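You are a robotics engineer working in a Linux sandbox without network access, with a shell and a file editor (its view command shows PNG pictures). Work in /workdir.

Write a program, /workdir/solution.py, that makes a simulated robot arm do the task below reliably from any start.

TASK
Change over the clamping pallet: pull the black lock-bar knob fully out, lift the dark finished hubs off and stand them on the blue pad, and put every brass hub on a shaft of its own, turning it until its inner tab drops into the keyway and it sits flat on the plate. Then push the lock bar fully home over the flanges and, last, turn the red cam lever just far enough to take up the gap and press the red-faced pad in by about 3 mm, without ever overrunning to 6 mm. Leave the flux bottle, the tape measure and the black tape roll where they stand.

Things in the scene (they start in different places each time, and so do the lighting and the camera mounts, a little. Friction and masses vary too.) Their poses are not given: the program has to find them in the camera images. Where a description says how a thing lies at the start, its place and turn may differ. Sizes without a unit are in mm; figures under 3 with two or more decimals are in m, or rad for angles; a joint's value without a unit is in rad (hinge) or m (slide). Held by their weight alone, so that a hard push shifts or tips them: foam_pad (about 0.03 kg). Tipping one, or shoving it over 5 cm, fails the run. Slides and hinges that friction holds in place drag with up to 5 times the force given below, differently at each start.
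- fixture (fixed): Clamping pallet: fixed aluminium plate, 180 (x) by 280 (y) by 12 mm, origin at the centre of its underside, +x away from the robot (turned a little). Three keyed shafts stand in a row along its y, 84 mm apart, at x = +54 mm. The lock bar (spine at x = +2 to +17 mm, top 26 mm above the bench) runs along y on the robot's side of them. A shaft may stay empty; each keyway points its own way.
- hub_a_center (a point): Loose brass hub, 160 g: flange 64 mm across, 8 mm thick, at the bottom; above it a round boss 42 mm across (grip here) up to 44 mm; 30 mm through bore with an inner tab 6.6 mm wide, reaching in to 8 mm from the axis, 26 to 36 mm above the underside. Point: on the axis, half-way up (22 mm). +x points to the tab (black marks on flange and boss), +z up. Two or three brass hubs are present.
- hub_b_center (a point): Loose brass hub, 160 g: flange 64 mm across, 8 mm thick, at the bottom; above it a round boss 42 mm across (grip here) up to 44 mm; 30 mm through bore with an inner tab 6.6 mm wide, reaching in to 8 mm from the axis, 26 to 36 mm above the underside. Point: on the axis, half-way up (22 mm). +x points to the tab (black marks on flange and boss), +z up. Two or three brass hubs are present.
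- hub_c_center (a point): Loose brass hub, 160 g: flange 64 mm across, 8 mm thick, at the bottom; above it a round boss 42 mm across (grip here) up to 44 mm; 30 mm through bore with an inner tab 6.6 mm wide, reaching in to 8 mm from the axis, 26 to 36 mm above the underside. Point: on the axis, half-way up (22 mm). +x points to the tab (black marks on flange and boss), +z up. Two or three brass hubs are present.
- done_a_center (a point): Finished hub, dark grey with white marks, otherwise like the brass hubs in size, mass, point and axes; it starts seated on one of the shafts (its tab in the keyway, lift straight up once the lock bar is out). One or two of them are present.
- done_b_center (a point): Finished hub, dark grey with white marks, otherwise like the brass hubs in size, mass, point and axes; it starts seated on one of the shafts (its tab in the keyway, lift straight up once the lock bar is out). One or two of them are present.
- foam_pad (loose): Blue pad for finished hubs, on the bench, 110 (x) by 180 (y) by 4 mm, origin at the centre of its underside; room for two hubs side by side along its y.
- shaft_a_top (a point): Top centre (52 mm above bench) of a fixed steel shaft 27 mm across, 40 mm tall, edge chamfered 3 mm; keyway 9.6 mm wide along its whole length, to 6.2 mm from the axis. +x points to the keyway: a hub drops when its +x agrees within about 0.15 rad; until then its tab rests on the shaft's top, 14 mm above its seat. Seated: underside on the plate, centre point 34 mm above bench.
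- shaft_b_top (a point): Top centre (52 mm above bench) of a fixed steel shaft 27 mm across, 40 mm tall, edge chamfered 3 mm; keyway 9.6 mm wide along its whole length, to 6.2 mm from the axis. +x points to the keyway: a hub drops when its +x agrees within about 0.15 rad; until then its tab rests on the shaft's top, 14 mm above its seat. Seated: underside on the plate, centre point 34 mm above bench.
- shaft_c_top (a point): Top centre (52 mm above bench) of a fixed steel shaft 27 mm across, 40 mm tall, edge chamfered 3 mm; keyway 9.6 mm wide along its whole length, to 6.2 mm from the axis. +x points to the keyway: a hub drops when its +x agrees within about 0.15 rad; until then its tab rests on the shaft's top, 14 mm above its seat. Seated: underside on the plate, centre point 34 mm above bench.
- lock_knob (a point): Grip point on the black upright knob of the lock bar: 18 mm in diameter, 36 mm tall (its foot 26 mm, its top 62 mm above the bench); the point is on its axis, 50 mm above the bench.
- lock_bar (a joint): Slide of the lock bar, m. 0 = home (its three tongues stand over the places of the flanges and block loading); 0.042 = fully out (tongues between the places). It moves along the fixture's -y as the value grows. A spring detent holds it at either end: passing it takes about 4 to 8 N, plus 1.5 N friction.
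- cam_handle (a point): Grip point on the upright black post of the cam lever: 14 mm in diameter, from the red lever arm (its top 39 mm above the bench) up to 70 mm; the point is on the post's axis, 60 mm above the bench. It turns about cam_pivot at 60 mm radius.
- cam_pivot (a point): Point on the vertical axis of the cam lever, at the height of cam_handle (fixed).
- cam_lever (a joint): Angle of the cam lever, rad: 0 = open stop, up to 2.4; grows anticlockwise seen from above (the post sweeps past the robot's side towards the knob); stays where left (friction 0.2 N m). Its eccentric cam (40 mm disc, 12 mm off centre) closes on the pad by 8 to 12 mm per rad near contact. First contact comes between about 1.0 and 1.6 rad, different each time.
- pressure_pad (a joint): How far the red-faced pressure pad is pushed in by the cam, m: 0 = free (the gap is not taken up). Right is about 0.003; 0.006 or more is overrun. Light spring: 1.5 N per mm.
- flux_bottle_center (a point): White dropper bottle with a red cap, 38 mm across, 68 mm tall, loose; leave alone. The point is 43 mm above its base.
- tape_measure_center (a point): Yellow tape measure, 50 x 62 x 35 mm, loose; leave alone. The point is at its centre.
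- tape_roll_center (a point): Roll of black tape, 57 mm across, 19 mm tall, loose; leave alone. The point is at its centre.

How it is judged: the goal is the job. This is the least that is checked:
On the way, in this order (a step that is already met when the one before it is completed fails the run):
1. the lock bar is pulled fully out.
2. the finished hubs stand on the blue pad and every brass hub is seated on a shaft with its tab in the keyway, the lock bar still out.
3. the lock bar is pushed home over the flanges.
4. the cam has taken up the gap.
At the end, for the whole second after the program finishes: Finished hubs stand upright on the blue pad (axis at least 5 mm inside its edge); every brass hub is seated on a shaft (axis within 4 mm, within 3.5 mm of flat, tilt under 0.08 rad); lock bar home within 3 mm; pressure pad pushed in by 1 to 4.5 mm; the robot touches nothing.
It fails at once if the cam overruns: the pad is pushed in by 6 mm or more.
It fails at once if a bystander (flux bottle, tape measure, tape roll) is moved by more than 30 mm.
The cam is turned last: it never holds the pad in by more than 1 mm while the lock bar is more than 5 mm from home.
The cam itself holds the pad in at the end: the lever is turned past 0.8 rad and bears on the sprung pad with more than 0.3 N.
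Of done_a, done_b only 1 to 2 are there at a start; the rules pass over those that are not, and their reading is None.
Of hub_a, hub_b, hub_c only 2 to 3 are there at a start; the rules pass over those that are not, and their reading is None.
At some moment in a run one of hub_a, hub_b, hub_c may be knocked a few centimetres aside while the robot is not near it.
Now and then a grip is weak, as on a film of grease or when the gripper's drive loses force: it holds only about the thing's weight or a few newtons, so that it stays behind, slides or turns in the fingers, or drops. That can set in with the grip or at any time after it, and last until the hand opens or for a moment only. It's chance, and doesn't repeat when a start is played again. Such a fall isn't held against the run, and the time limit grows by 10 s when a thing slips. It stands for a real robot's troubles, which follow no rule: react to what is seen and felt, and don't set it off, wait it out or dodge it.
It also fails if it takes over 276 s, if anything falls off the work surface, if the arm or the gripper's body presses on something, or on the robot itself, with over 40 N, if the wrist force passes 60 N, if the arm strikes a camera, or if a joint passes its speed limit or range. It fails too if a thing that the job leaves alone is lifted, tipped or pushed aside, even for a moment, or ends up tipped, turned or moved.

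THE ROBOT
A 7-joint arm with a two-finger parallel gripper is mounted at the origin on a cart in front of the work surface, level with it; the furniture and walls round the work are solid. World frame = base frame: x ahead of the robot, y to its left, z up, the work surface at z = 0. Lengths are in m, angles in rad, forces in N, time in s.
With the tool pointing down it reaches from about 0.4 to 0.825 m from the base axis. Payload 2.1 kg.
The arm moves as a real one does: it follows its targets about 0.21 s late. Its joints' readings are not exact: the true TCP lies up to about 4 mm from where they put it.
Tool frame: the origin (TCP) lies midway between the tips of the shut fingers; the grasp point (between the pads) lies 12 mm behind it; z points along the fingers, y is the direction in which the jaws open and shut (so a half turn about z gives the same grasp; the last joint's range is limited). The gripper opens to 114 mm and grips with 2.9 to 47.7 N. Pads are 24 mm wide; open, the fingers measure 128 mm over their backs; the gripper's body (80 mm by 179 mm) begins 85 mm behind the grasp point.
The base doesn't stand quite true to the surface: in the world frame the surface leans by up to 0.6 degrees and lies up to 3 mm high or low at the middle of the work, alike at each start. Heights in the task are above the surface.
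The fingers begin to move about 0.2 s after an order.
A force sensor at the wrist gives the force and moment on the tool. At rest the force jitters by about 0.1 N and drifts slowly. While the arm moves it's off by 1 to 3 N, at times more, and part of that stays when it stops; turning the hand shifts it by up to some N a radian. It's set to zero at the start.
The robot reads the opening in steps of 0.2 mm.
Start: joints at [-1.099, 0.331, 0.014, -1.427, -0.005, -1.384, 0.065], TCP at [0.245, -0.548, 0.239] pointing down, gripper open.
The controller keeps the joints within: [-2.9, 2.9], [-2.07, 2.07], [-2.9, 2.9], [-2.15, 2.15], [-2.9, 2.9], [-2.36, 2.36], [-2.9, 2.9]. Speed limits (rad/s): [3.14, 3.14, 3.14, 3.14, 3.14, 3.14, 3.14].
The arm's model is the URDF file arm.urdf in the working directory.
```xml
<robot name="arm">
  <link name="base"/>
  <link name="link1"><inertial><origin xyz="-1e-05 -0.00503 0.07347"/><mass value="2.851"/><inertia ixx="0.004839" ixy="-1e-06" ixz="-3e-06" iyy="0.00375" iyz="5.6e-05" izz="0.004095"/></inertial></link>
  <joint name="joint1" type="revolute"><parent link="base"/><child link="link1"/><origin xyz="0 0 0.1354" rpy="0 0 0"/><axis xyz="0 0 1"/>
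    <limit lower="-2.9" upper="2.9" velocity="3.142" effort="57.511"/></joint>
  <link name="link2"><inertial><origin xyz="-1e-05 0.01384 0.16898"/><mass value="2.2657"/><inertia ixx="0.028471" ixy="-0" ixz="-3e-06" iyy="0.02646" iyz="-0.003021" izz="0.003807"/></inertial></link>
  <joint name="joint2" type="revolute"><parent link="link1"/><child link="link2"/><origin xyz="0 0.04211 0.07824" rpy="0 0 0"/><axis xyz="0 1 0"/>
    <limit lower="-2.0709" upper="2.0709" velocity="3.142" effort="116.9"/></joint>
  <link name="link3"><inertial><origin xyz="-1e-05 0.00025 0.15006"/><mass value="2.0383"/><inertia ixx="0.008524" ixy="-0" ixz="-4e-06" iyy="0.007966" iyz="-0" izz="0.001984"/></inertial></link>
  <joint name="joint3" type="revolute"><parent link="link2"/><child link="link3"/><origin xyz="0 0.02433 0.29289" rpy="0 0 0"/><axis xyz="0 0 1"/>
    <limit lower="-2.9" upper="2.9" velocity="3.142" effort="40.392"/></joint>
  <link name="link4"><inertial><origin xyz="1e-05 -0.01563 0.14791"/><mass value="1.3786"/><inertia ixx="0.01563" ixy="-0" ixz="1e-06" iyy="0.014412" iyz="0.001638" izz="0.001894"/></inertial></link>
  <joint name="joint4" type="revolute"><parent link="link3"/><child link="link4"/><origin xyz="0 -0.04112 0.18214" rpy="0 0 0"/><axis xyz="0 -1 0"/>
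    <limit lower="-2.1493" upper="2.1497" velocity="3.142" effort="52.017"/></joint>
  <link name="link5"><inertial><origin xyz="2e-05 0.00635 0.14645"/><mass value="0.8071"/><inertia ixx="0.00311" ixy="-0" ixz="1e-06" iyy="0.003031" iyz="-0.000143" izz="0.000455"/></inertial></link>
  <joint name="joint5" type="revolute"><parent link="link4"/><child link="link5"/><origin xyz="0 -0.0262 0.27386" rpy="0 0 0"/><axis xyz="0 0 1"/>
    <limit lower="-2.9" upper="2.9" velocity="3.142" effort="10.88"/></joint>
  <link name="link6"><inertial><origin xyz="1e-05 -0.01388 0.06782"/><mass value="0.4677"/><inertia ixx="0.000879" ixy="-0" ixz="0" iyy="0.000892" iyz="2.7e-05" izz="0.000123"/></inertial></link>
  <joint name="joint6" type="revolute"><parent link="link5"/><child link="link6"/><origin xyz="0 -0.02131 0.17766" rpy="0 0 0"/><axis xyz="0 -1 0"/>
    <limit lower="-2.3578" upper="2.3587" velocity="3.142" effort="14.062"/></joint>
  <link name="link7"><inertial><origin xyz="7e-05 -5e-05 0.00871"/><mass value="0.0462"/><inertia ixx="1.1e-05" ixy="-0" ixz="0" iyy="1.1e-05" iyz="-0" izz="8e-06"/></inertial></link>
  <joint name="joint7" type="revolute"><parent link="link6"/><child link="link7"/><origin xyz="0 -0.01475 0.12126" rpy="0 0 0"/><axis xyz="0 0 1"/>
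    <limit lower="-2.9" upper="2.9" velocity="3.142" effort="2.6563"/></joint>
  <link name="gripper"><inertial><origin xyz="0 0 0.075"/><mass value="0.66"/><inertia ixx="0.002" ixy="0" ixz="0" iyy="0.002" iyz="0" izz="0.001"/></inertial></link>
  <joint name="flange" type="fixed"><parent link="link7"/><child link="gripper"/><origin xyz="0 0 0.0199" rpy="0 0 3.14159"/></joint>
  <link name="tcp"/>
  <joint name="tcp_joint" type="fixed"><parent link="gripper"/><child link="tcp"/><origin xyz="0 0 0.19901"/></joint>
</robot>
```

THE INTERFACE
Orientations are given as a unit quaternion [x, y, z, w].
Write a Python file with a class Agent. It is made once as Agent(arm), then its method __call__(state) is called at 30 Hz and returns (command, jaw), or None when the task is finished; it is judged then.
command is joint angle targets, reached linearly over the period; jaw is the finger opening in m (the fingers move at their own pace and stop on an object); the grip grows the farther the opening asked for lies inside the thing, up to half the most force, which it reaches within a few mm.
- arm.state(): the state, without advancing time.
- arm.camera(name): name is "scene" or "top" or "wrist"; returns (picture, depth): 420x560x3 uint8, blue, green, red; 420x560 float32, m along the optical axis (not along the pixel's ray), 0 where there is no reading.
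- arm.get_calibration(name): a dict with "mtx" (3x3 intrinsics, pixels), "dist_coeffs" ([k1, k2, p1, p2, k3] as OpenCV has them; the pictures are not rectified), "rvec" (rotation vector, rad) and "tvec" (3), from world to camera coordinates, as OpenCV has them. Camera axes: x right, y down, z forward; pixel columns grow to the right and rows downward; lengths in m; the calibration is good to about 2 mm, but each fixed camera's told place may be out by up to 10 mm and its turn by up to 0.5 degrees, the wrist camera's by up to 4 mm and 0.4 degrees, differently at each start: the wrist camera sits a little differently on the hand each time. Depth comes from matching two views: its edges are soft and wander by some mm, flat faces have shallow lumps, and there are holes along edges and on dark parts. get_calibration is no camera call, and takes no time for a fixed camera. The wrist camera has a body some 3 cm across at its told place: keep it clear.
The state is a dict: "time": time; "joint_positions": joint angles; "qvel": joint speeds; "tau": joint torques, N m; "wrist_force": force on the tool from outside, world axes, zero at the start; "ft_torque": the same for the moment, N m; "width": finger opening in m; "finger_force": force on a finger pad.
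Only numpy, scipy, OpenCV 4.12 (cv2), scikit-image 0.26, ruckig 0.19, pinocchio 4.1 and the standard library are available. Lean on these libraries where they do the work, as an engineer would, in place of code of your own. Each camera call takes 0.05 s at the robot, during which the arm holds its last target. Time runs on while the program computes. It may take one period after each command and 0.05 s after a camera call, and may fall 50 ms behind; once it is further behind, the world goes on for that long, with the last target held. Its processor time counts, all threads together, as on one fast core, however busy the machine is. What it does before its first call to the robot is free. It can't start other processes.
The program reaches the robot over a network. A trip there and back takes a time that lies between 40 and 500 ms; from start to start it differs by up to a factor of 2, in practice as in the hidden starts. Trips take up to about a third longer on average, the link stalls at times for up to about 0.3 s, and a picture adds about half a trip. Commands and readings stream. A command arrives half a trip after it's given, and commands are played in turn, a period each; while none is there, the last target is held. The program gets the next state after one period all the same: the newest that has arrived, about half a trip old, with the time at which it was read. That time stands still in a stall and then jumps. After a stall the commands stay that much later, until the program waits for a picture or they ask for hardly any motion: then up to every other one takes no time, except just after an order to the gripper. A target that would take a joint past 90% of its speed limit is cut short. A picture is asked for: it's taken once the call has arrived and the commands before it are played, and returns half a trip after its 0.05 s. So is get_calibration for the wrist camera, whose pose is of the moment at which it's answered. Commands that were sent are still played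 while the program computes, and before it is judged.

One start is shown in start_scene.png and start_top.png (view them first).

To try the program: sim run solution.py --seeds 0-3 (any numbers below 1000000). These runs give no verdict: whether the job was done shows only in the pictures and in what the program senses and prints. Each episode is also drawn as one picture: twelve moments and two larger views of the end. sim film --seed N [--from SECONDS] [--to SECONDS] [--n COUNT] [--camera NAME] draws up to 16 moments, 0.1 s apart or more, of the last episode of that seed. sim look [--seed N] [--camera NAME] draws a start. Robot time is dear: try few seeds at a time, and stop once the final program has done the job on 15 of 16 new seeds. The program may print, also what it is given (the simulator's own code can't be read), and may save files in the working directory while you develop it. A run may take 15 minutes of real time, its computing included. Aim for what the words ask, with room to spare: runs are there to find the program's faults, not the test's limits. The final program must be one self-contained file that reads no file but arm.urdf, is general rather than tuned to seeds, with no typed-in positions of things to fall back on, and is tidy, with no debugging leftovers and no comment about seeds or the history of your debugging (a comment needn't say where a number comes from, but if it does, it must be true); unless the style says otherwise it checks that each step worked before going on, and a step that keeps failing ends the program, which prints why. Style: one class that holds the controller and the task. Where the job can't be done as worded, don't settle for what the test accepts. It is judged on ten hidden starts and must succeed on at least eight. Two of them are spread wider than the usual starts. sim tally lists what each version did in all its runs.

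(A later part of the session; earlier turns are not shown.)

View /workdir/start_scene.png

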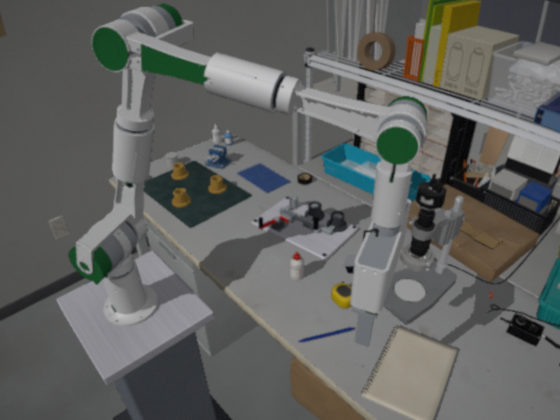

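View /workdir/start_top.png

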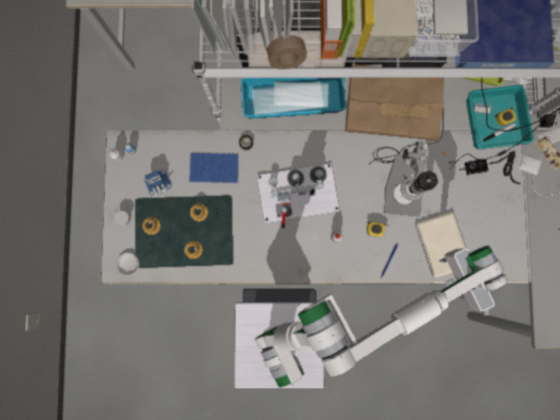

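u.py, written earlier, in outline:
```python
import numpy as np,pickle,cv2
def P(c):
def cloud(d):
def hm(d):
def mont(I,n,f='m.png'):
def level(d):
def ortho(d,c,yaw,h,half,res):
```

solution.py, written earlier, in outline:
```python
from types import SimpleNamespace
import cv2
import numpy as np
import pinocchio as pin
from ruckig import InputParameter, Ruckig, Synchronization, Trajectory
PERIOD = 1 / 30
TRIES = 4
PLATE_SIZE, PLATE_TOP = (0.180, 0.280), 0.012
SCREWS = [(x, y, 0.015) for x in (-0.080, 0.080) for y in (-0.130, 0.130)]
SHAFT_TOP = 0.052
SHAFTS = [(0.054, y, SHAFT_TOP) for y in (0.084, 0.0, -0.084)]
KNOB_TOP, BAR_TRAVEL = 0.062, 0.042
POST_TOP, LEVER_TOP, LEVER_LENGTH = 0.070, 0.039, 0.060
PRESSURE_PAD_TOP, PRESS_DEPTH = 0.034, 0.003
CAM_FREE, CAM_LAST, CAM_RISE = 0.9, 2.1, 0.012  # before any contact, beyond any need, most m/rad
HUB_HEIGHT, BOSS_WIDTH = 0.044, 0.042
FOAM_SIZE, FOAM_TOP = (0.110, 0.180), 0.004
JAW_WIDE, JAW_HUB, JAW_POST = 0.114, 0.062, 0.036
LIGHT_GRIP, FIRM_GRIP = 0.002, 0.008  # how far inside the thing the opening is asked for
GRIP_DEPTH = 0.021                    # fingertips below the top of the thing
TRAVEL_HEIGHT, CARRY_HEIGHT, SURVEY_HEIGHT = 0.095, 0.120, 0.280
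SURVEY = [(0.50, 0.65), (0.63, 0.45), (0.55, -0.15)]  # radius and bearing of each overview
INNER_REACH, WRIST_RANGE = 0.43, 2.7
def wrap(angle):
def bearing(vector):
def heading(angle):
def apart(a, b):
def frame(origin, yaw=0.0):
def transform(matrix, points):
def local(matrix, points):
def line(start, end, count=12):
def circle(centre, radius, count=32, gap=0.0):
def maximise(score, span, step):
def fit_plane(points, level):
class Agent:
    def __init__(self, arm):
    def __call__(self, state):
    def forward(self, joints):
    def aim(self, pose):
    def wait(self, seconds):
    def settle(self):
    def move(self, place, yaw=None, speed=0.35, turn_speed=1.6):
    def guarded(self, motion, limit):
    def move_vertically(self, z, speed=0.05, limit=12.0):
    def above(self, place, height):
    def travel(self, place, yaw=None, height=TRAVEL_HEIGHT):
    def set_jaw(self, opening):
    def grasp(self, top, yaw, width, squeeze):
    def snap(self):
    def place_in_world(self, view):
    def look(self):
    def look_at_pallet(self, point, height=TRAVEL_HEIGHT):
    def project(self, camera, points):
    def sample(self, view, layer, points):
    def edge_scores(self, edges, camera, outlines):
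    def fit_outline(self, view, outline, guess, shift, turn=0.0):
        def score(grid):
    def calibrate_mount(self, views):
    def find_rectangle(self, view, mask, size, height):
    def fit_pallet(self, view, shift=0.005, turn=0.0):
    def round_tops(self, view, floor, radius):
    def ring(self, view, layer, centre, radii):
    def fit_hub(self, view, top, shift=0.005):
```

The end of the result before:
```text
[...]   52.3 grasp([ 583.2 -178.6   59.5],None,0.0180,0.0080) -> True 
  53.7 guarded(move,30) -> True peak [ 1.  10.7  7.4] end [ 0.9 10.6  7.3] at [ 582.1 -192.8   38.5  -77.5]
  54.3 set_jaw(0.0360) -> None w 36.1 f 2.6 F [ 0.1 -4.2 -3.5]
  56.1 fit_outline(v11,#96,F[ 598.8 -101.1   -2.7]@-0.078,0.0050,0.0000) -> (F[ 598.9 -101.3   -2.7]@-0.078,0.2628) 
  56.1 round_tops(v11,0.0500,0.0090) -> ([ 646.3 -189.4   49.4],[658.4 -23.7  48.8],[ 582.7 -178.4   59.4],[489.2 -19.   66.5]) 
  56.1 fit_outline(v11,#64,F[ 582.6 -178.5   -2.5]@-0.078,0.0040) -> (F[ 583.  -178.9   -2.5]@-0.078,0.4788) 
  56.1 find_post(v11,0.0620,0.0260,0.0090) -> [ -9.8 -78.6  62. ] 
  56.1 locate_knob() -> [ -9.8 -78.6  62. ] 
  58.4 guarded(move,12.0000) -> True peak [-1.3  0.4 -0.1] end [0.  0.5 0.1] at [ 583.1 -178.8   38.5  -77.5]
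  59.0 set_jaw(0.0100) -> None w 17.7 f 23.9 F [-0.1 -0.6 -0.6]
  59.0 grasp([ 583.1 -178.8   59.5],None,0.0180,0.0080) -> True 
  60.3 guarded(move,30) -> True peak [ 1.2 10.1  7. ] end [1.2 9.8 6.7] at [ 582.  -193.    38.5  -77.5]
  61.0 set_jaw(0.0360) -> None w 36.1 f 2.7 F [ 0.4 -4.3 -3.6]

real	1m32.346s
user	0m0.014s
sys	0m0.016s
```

```bash
cd /workdir; cat > v.py <<'E'
from u import *
import sys,pinocchio as pin
m=pin.buildModelFromUrdf('arm.urdf');dd=m.createData();fr=m.getFrameId('tcp')
def fk(q):
    pin.framesForwardKinematics(m,dd,q);return dd.oMf[fr].homogeneous
if __name__=='__main__':
  R=pickle.load(open(f'd/{sys.argv[1]}.pkl','rb'))
  if sys.argv[2]=='t':
    for st,p,j in R['L'][::int(sys.argv[5]) if len(sys.argv)>5 else 3]:
        if float(sys.argv[3])<st['time']<float(sys.argv[4]):
            T=fk(st['joint_positions']);print('%.2f'%st['time'],(p*1000).round(1),((T[:3,3]-p[:3])*1000).round(1),T[:2,2].round(3),st['wrist_force'].round(1),'w%.1f f%.1f'%(st['width']*1000,st['finger_force']))
  else: mont([R['V'][int(i)]['image'] for i in sys.argv[2:]],min(3,len(sys.argv)-2))
E
python3 v.py 55392 t 30.5 34.6; python3 v.py 55392 5 7 9; python3 - <<'E'
from v import *
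import solution as S
R=pickle.load(open('d/55392.pkl','rb'))
a=S.Agent.__new__(S.Agent);a.model=m;a.data=dd;a.tcp=fr;a.joints=R['L'][0][0]['joint_positions']
for st,p,j in R['L']:
    a.aim(p)
    if any(abs(st['time']-t)<.02 for t in(30.9,33.3,40.05,15,24.2)):print(st['time'],(a.joints-st['joint_positions'])*1000,st['tau']-pin.computeGeneralizedGravity(m,dd,st['joint_positions']),pin.computeFrameJacobian(m,dd,a.joints,fr,pin.LOCAL_WORLD_ALIGNED)[:3].T@st['wrist_force'],sep='\n  ')
E
```

View /workdir/m.png

```text
30.57 [ 584.9 -150.1   38.5  -77.5] [ 0.1 -0.   0.2] [ 0. -0.] [-3.1 -1.1  0.1] w36.1 f0.0
30.67 [ 584.9 -150.1   38.5  -77.5] [ 0.  -0.   0.1] [ 0. -0.] [-3.  -1.1  0.2] w36.1 f0.0
30.77 [ 584.9 -150.1   38.5  -77.5] [ 0.  -0.   0.1] [ 0. -0.] [-3.1 -1.   0.2] w27.7 f0.0
30.87 [ 584.9 -150.1   38.5  -77.5] [-0.  -0.7  0.1] [-0.    -0.002] [-3.3 -1.7  0.2] w17.7 f23.8
30.97 [ 584.9 -150.1   38.5  -77.5] [-0.  -0.7  0.1] [-0.    -0.001] [-3.3 -1.8  0. ] w17.7 f23.9
31.07 [ 584.9 -150.2   38.5  -77.5] [-0.  -0.6  0.1] [-0.    -0.001] [-3.2 -1.9  0.1] w17.7 f23.9
31.17 [ 584.8 -151.8   38.5  -77.5] [0.1 1.  0.1] [-0.    -0.002] [-3.3 -2.   0.1] w17.7 f23.9
31.27 [ 584.6 -154.8   38.5  -77.5] [0.3 4.  0.1] [-0.    -0.002] [-3.1 -1.9 -0.1] w17.7 f23.9
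31.36 [ 584.3 -157.8   38.5  -77.5] [0.6 7.  0. ] [-0.    -0.002] [-3.3 -1.8  0.9] w17.7 f23.9
31.47 [ 584.1 -160.8   38.5  -77.5] [ 0.8 10.  -0. ] [0.001 0.002] [-3.3  0.1  3.6] w17.7 f23.9
31.57 [ 583.9 -163.8   38.5  -77.5] [ 1.  13.  -0.1] [0.    0.002] [-3.3 -0.   5.2] w17.7 f23.9
31.67 [ 583.6 -166.8   38.5  -77.5] [ 1.2 16.  -0.1] [-0.001  0.007] [-2.5  4.3  5.4] w17.7 f24.0
31.77 [ 583.4 -169.8   38.5  -77.5] [ 1.4 18.6 -0.1] [-0.003  0.009] [-2.3  6.1  5.6] w17.7 f24.0
31.82 [ 583.2 -172.8   38.5  -77.5] [ 1.5 20.7 -0.1] [-0.003  0.01 ] [-1.9  6.1  6.2] w17.7 f24.1
31.82 [ 582.9 -175.8   38.5  -77.5] [ 1.8 23.7 -0.1] [-0.003  0.01 ] [-1.9  6.1  6.2] w17.7 f24.1
32.07 [ 582.7 -178.8   38.5  -77.5] [ 1.9 25.1 -0.2] [-0.004  0.015] [-2.8  8.7  7. ] w17.7 f24.2
32.17 [ 582.5 -181.8   38.5  -77.5] [ 2.  26.7 -0.2] [-0.005  0.014] [-3.1  8.2  7.4] w17.7 f24.1
32.27 [ 582.2 -184.8   38.6  -77.5] [ 2.  27.2 -0.2] [-0.005  0.014] [-2.8  6.9  6.6] w17.7 f24.1
32.37 [ 582.  -187.8   38.6  -77.5] [ 2.  26.5 -0.1] [-0.004  0.012] [-3.3  5.3  6.7] w17.7 f24.1
32.47 [ 581.8 -190.8   38.6  -77.5] [ 1.9 25.3 -0.1] [-0.004  0.011] [-3.4  4.7  6.6] w17.7 f24.1
32.57 [ 581.6 -192.9   38.6  -77.5] [ 1.8 25.  -0.1] [-0.004  0.012] [-3.   5.4  6.7] w17.7 f24.1
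32.67 [ 581.6 -193.    38.6  -77.5] [ 1.6 22.1 -0.1] [-0.005  0.012] [-3.   5.1  6.4] w17.7 f24.1
32.77 [ 581.6 -193.    38.6  -77.5] [ 1.3 19.1 -0.1] [-0.005  0.012] [-2.9  5.7  7.2] w17.7 f24.1
32.87 [ 581.6 -193.    38.6  -77.5] [ 1.1 16.1 -0.1] [-0.005  0.012] [-3.2  5.3  6.6] w17.7 f24.1
32.97 [ 581.6 -193.    38.6  -77.5] [ 1.  15.  -0.1] [-0.005  0.013] [-3.5  7.4  7.4] w17.7 f24.1
33.07 [ 581.6 -193.    38.6  -77.5] [ 1.  15.  -0.1] [-0.005  0.015] [-3.4  8.7  7.9] w17.7 f24.1
33.17 [ 581.6 -193.    38.6  -77.5] [ 1.  14.9 -0.1] [-0.005  0.015] [-3.3  8.9  8. ] w17.7 f24.2
33.27 [ 581.6 -193.    38.6  -77.5] [ 1.  14.9 -0.1] [-0.005  0.015] [-3.4  8.8  8. ] w17.7 f24.2
33.37 [ 581.6 -193.    38.6  -77.5] [ 1.  14.9 -0.1] [-0.005  0.015] [-3.5  8.8  8.1] w17.7 f24.2
33.46 [ 581.6 -193.    38.6  -77.5] [ 1.  14.9 -0.1] [-0.005  0.015] [-3.5  9.1  8. ] w17.7 f24.2
33.57 [ 581.6 -193.    38.6  -77.5] [ 1.  14.9 -0.1] [-0.005  0.015] [-3.5  9.   8. ] w17.7 f24.2
33.67 [ 581.6 -193.    38.6  -77.5] [ 1.1 14.4 -0.3] [-0.005  0.014] [-2.4  5.8  6.1] w19.3 f3.0
33.77 [ 581.6 -193.    38.6  -77.5] [ 0.6  9.  -0.7] [-0.004  0.007] [-2.   0.3  1.2] w30.3 f0.7
33.87 [ 581.6 -193.    38.6  -77.5] [ 0.3  6.4 -0.9] [-0.003  0.007] [-2.5  2.4  3.3] w35.4 f1.8
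33.97 [ 581.6 -193.    38.6  -77.5] [ 0.3  6.  -0.9] [-0.002  0.007] [-2.4  3.8  3. ] w35.9 f2.5
34.06 [ 581.6 -193.    38.8  -77.5] [ 0.2  6.  -1.1] [-0.002  0.007] [-1.8  4.6  2.5] w36.1 f2.9
34.17 [ 581.6 -193.    42.4  -77.5] [ 0.2  6.  -4.7] [-0.002  0.007] [-2.   4.7  2.4] w36.1 f2.9
34.27 [ 581.6 -193.    53.   -77.5] [  0.2   6.  -15.3] [-0.002  0.007] [-1.9  4.8  2.4] w36.1 f2.9
34.37 [ 581.6 -193.    67.9  -77.5] [  0.2   6.  -30.1] [-0.003  0.008] [-1.8  4.5 -0.4] w36.1 f2.9
34.47 [ 581.6 -193.    82.   -77.5] [ -0.4   6.1 -42.8] [-0.005  0.008] [-0.7  4.2 -5.6] w36.1 f2.6
34.57 [ 581.6 -193.    90.6  -77.5] [ -2.1   6.1 -42.7] [-0.011  0.009] [-3.5  4.3 -4.8] w36.1 f2.5
14.9833
  [-0.0836  0.3262  0.007  -0.1684 -0.025   0.5012  0.0415]
  [ 1.1809  4.4081 -0.8817 -1.9972 -0.2447  0.239   0.0674]
  [-0.9573  0.6986 -1.1882 -2.0695 -0.3138 -1.1057  0.    ]
15.0167
  [-0.0823  0.6013  0.0146 -0.3049 -0.0392  0.9132  0.0537]
  [ 1.175   4.4142 -0.8664 -2.0111 -0.2418  0.2639  0.0582]
  [-1.0207  0.7031 -1.2597 -2.1067 -0.3412 -1.1292  0.    ]
30.9
  [ 0.0896  0.023   0.3029 -0.0192  1.4968 -0.2165 -1.2388]
  [ 1.262   4.6625  0.7721 -2.0474  0.1523  0.175   0.0445]
  [-1.6203  0.6576 -1.7868 -1.7677 -0.6385 -0.9646  0.    ]
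33.3
  [-10.2617   1.7435  -8.6641   1.326  -11.0304   9.2945  -4.7819]
  [-7.4381  8.6021 -3.604   0.2399 -1.7042  0.4003 -0.1345]
  [ 4.5131 -3.8335  3.8832 -0.3679  2.0799 -1.912  -0.    ]
40.0417
  [-10.3806   1.3856  -7.1382   0.944  -10.7922   8.5176  -5.2593]
  [-7.5032  8.2314 -3.7641  0.0621 -1.7576  0.108  -0.1407]
  [ 4.7327 -3.5331  4.1922 -0.0827  2.1652 -1.5774  0.    ]
```

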